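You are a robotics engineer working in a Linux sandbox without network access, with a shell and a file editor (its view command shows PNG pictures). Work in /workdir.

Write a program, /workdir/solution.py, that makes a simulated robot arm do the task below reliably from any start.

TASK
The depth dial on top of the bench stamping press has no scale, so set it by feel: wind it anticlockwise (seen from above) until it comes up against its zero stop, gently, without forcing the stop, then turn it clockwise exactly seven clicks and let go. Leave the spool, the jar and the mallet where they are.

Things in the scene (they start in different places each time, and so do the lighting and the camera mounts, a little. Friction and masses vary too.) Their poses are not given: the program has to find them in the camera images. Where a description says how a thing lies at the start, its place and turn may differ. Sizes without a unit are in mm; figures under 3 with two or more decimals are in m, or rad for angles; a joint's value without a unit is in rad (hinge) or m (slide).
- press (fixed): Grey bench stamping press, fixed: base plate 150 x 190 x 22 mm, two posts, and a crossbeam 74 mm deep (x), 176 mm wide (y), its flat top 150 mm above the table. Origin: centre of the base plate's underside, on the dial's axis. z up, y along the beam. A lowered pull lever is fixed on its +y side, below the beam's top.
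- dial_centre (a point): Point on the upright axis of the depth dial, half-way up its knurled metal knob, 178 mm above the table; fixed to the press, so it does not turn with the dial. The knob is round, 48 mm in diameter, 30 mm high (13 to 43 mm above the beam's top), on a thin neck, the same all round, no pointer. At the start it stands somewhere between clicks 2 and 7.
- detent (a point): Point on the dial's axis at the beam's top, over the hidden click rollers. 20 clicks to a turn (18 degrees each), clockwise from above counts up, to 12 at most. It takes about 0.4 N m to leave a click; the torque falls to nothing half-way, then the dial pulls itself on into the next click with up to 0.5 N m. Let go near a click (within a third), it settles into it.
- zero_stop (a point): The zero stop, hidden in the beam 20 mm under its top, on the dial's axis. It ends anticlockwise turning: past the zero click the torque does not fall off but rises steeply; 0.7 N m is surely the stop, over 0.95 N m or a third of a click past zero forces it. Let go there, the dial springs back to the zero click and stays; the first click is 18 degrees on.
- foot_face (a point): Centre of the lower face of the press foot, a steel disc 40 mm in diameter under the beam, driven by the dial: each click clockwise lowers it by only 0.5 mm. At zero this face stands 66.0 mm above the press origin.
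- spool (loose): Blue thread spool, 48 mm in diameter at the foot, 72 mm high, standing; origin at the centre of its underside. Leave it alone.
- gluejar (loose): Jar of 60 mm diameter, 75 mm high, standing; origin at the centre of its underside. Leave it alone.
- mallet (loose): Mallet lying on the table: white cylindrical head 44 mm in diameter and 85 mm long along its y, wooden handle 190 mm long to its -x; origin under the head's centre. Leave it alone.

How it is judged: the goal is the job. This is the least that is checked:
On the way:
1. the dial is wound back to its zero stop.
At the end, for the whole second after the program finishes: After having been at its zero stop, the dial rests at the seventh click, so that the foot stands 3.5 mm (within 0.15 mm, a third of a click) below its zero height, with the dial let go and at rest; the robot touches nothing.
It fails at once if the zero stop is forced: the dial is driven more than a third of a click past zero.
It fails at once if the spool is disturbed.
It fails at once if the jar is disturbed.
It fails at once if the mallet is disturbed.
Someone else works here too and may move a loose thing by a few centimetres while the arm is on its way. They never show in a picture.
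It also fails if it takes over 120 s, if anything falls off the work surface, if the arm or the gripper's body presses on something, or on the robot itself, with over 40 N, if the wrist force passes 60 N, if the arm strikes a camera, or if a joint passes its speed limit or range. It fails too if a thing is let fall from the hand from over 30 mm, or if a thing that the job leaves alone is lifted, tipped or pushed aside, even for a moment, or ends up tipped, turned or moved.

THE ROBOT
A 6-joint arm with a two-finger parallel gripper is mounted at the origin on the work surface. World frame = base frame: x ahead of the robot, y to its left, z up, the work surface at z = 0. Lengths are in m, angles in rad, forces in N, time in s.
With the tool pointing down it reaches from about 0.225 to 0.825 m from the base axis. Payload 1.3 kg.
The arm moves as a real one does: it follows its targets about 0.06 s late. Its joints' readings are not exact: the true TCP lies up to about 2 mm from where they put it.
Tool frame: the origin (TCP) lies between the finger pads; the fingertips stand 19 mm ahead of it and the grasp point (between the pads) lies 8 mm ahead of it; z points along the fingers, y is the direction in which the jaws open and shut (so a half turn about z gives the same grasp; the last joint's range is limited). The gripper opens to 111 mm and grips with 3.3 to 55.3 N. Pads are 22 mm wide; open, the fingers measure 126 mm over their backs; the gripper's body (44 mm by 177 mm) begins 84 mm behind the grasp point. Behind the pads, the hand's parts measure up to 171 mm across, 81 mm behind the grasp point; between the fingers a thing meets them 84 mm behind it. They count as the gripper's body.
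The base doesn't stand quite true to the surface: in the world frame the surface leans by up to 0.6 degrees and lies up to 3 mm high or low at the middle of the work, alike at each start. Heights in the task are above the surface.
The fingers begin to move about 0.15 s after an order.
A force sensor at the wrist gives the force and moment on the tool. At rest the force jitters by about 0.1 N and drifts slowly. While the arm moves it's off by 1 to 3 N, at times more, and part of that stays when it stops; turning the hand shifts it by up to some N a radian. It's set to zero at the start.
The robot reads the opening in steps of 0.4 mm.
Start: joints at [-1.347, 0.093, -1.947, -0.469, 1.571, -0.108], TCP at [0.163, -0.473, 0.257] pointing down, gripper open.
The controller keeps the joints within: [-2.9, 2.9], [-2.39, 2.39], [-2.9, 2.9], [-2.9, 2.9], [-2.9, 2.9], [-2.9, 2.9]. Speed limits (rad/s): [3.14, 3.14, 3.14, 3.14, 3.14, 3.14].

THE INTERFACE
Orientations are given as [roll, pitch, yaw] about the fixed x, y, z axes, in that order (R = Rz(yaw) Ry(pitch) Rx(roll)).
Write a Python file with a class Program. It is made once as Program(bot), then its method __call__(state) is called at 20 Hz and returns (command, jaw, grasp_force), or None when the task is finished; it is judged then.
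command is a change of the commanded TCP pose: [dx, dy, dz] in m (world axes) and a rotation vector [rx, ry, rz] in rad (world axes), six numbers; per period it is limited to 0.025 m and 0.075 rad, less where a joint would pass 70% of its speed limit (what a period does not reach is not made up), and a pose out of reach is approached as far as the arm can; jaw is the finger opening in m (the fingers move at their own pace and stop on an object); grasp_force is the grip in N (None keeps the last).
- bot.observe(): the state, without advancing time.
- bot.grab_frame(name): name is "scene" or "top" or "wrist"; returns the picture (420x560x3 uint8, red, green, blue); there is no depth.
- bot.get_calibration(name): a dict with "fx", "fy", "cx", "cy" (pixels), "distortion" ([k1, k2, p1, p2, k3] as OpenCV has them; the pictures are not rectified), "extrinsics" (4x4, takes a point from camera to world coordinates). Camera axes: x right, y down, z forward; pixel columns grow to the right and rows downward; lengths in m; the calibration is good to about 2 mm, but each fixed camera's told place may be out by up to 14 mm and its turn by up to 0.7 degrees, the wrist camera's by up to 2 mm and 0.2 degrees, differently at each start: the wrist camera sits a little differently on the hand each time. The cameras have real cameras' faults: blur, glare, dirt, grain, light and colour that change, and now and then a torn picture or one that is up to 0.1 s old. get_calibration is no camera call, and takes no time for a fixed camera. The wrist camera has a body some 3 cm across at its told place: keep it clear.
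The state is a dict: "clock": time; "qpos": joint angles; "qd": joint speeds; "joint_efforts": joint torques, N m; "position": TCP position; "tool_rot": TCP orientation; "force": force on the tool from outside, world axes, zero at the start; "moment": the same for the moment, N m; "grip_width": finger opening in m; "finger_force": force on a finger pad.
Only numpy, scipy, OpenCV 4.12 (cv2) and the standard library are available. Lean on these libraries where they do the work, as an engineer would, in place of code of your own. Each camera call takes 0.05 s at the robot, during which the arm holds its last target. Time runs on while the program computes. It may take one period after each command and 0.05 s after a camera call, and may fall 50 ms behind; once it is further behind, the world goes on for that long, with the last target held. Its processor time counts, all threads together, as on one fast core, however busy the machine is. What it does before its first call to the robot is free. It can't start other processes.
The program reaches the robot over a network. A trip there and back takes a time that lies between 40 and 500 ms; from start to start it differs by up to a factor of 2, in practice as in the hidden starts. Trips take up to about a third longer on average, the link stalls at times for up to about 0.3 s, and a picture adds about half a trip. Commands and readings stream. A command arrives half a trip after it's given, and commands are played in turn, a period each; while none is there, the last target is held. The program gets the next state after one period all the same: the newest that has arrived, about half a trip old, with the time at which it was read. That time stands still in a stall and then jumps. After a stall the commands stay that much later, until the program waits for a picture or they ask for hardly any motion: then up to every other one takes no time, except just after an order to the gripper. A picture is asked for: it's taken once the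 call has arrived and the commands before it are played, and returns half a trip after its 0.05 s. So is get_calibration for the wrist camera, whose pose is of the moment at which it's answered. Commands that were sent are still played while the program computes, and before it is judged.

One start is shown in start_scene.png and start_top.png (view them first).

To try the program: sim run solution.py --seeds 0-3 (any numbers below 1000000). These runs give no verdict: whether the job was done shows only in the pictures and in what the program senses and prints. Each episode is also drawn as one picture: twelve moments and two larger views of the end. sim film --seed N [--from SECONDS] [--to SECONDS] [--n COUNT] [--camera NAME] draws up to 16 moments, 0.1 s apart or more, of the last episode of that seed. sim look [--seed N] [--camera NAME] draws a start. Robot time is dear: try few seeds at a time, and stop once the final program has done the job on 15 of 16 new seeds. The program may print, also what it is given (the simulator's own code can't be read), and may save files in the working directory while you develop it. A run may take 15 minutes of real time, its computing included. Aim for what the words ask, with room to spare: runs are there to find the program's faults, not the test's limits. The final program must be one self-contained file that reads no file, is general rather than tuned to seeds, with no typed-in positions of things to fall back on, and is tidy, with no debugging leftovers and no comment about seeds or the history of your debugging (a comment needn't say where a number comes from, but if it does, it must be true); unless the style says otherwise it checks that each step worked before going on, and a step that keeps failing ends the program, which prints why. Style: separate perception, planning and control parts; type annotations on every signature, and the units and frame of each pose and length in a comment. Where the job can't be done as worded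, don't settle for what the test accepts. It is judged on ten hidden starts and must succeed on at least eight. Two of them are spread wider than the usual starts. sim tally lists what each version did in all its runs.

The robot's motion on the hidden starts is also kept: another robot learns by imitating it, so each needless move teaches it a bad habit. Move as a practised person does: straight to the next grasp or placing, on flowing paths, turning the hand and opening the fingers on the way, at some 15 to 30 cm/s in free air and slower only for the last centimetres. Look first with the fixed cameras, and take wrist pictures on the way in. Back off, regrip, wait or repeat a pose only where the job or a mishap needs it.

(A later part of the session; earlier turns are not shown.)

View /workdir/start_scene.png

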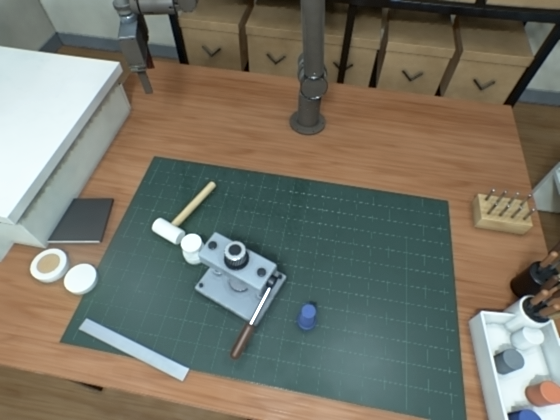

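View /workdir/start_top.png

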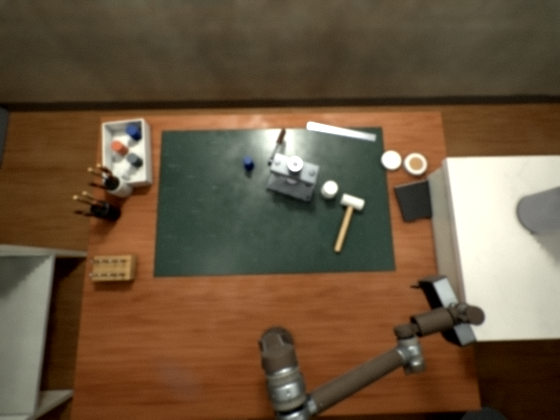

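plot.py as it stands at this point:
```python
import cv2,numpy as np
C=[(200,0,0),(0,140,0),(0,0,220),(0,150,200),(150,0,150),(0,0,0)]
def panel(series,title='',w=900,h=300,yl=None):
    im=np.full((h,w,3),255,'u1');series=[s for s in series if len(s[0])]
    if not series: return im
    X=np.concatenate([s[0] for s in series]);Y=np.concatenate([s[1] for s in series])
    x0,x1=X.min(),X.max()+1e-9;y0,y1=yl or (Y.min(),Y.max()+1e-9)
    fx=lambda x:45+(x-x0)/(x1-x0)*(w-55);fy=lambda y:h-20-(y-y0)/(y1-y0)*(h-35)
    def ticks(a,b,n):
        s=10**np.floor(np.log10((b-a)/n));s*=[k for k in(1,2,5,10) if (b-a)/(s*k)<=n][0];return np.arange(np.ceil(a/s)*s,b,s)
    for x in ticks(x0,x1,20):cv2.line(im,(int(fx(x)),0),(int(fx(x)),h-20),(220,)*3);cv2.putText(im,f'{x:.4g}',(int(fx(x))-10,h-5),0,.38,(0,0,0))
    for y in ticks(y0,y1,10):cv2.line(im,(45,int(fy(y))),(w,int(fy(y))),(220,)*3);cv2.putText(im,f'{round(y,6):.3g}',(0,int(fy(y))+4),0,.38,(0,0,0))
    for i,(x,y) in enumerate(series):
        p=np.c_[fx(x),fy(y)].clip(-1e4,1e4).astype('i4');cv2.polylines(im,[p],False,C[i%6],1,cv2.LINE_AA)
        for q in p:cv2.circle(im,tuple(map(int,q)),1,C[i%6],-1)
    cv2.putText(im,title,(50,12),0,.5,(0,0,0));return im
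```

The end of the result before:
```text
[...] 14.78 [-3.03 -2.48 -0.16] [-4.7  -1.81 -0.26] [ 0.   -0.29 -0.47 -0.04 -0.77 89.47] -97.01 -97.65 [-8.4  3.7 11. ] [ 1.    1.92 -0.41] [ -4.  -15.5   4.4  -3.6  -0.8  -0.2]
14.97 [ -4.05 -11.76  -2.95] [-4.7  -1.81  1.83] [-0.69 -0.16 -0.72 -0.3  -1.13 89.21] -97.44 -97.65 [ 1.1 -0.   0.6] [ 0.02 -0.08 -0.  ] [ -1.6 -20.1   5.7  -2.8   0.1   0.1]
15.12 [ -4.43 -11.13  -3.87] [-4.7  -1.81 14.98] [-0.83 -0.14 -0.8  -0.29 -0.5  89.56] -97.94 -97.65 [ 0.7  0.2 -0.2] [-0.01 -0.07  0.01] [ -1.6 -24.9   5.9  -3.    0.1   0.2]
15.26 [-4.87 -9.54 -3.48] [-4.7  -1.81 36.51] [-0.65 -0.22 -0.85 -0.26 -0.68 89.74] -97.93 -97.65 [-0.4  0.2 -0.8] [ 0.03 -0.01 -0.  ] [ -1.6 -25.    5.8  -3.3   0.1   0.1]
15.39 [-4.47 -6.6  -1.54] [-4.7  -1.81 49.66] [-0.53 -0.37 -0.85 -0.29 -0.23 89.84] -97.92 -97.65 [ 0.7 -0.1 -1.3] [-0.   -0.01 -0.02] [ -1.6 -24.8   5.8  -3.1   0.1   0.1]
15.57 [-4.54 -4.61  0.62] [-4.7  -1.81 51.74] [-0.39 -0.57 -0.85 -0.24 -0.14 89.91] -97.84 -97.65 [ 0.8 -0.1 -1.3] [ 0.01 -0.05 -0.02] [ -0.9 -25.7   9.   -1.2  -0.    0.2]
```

```bash
cd /workdir; cat > sc.py <<'E'
import pickle,numpy as np,glob,cv2,sys,solution as S
from plot import panel
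A=[];B=[]
for f in (sys.argv[1:] or glob.glob('data/r*.pkl')):
    L=[l for l in pickle.load(open(f,'rb'))['log'] if 'wind' in l[0] or 'count' in l[0]]
    if not L: continue
    h=np.array([l[4] for l in L]);T=np.array([l[5]-l[1]['moment'][2] for l in L]);n=h.argmax()+1
    F=S.DialFeel(L[0][5])
    for l in L[:n]:F.record(l[4],l[1])
    N=round((h.max()-h[0])/S.CLICK);cs=[F.click_near(h[0]+k*S.CLICK,S.CLICK/2) for k in range(1,N+1)]
    print(f,N,[None if c is None else round(float(np.degrees(c-h[0]))-18*(k+1),2) for k,c in enumerate(cs)],'depth %.2f peak %.2f bias %.3f'%(np.degrees(h.max()-cs[-1]),T.max(),L[0][5]))
    for k,c in enumerate(cs):
        if k==0 or c is None: continue
        p=np.degrees(h[:n]-c);m=(p>-1)&(p<2.5);(B if k==N-1 else A).append((p[m],T[:n][m]))
cv2.imwrite('pics/p.png',panel(A+B,'',1200,700))
for nm,X in(('click',A),('stop',B)):
    p=np.concatenate([x[0] for x in X]);t=np.concatenate([x[1] for x in X])
    for lo in np.arange(.6,2,.2):
        m=(p>=lo)&(p<lo+.2)
        if m.any():print(nm,round(lo,1),m.sum(),t[m].min().round(2),t[m].max().round(2))
E
python3 sc.py
```

View /workdir/pics/p.png

```text
data/r7987.pkl 5 [0.05, 0.05, 0.0, 0.0, -0.1] depth 1.36 peak 0.68 bias 0.010
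Traceback (most recent call last):
  File "/workdir/sc.py", line 11, in <module>
    print(f,N,[None if c is None else round(float(np.degrees(c-h[0]))-18*(k+1),2) for k,c in enumerate(cs)],'depth %.2f peak %.2f bias %.3f'%(np.degrees(h.max()-cs[-1]),T.max(),L[0][5]))
                                                                                                                                                         ~~~~~~~^~~~~~~
TypeError: unsupported operand type(s) for -: 'float' and 'NoneType'
```

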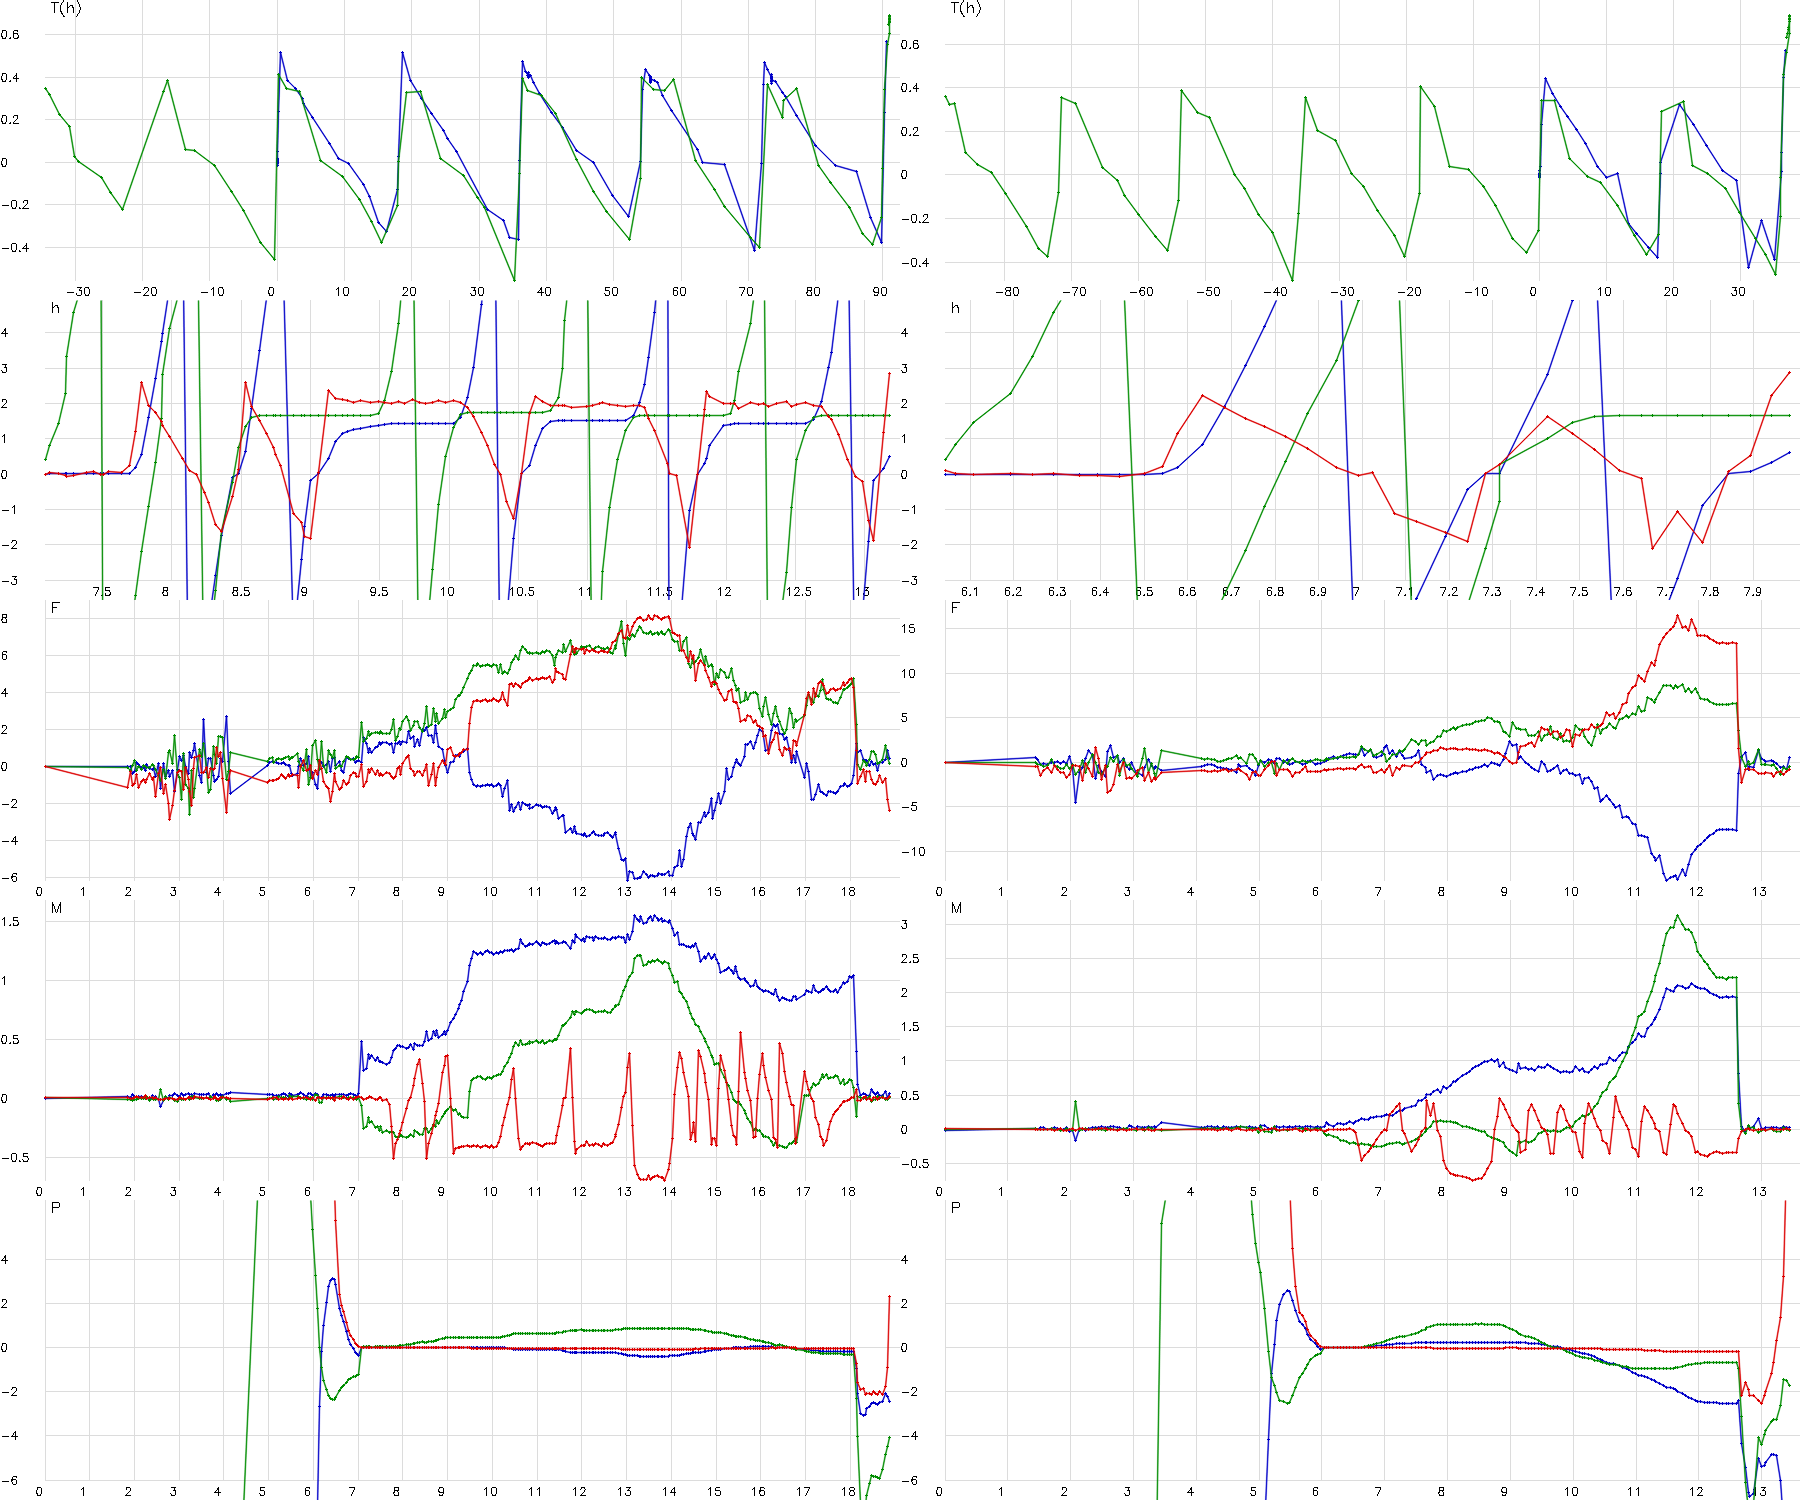

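```bash
cd /workdir; sed -i 's|S.CLICK/2) for|S.CLICK*1.25) for|' sc.py; python3 sc.py
```

```text
data/r7987.pkl 5 [0.0, 0.05, 0.0, -0.05, -0.05] depth 1.31 peak 0.68 bias 0.010
data/r4184.pkl 6 [0.0, 0.0, 0.0, -0.05, -0.05, -0.05] depth 1.22 peak 0.69 bias 0.011
data/r5478.pkl 3 [0.0, 0.0, 0.0] depth 1.57 peak 0.74 bias 0.038
data/r5480.pkl 5 [0.0, 0.0, 0.0, 0.0, 0.0] depth 1.09 peak 0.67 bias -0.000
data/r5479.pkl 6 [-0.05, 0.0, 0.0, 0.05, 0.1, 0.1] depth 1.18 peak 0.74 bias 0.011
data/r5483.pkl 2 [-0.05, -0.05] depth 1.47 peak 0.75 bias -0.005
data/r7988.pkl 2 [-0.05, -0.05] depth 1.40 peak 0.74 bias -0.005
data/r7984.pkl 5 [0.0, 0.0, 0.0, 0.0, 0.0] depth 1.04 peak 0.69 bias -0.000
data/r7989.pkl 2 [-0.05, -0.05] depth 1.50 peak 0.80 bias 0.033
data/r4185.pkl 3 [0.0, 0.0, 0.05] depth 1.25 peak 0.70 bias 0.038
click 0.6 6 0.41 0.45
click 0.8 6 0.4 0.44
click 1.0 12 0.37 0.43
click 1.2 25 0.37 0.42
click 1.4 119 0.35 0.42
click 1.6 106 0.34 0.41
click 1.8 11 0.36 0.4
stop 0.6 3 0.55 0.58
stop 0.8 6 0.59 0.68
stop 1.0 43 0.61 0.74
stop 1.2 47 0.65 0.75
stop 1.4 18 0.71 0.8
```

```bash
cd /workdir; python3 - <<'E'
import pickle,numpy as np,glob
np.set_printoptions(precision=2,suppress=True,linewidth=220)
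for f in sorted(glob.glob('data/r*.pkl')):
  d=pickle.load(open(f,'rb'));L=d['log']
  s0=d['cal_wrist'][1];off=np.array([.163,-.473,.257])-s0['position']
  i=[k for k,l in enumerate(L) if 'descend' in l[0]][0];hov=d['pics'][2][2]
  e=hov['position']-(L[i-1][2]+off); eh=np.degrees(hov['tool_rot'][2]-L[i-1][3])
  pre=[l for l in L if 'grip' in l[0] and l[1]['grip_width']>.06][-1]
  w=[l for l in L if 'wind' in l[0]][3]
  tl=lambda s:np.degrees([s['tool_rot'][0]%(2*np.pi)-np.pi,s['tool_rot'][1]])
  print(f,'hover-true',e*1e3,round(eh,2),tl(hov),'pregrip-true',(pre[1]['position']-pre[2]+e)*1e3,tl(pre[1]),round(np.degrees(pre[4]-pre[3]),2),'grip-pre',(w[1]['position']-pre[1]['position'])*1e3,tl(w[1]))
E
```

```text
data/r4184.pkl hover-true [0.17 1.94 0.35] 0.08 [0.08 0.02] pregrip-true [0.26 0.19 0.64] [ 0.03 -0.01] -0.15 grip-pre [ 0.07  0.68 -0.2 ] [ 0.15 -0.  ]
data/r4185.pkl hover-true [-0.94  1.15  0.27] 0.04 [0.03 0.05] pregrip-true [0.52 0.36 0.93] [-0.01 -0.08] -0.11 grip-pre [-0.06 -0.67 -0.25] [-0.11 -0.05]
data/r5478.pkl hover-true [-0.94  1.15  0.27] 0.04 [0.03 0.05] pregrip-true [0.52 0.36 0.93] [-0.01 -0.08] -0.11 grip-pre [-0.06 -0.67 -0.25] [-0.11 -0.05]
data/r5479.pkl hover-true [0.17 1.94 0.35] 0.08 [0.08 0.02] pregrip-true [0.26 0.19 0.64] [ 0.03 -0.01] -0.15 grip-pre [ 0.07  0.68 -0.2 ] [ 0.15 -0.  ]
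data/r5480.pkl hover-true [-0.16  1.69  0.28] 0.1 [0.08 0.04] pregrip-true [ 0.37 -0.04  0.73] [-0.01 -0.05] -0.18 grip-pre [ 0.21  1.31 -0.18] [ 0.32 -0.04]
data/r5483.pkl hover-true [0.07 1.78 0.29] 0.13 [-0.01  0.03] pregrip-true [0.38 0.12 0.72] [ 0.03 -0.04] -0.2 grip-pre [-0.04  0.31 -0.16] [ 0.07 -0.03]
data/r7984.pkl hover-true [-0.16  1.69  0.28] 0.1 [0.08 0.04] pregrip-true [ 0.37 -0.04  0.73] [-0.01 -0.05] -0.18 grip-pre [ 0.21  1.31 -0.18] [ 0.32 -0.04]
data/r7987.pkl hover-true [-0.34  0.97  0.48] -0.02 [ 0.02 -0.  ] pregrip-true [0.21 0.27 0.66] [ 0.   -0.02] -0.04 grip-pre [-0.17  0.05 -0.19] [ 0.01 -0.01]
data/r7988.pkl hover-true [0.07 1.78 0.29] 0.13 [-0.01  0.03] pregrip-true [0.38 0.12 0.72] [ 0.03 -0.04] -0.2 grip-pre [-0.04  0.31 -0.16] [ 0.07 -0.03]
data/r7989.pkl hover-true [-0.33  2.3   0.41] 0.09 [0.05 0.02] pregrip-true [0.28 0.29 0.94] [ 0.01 -0.07] -0.15 grip-pre [ 0.03  2.22 -0.28] [ 0.4  -0.03]
```

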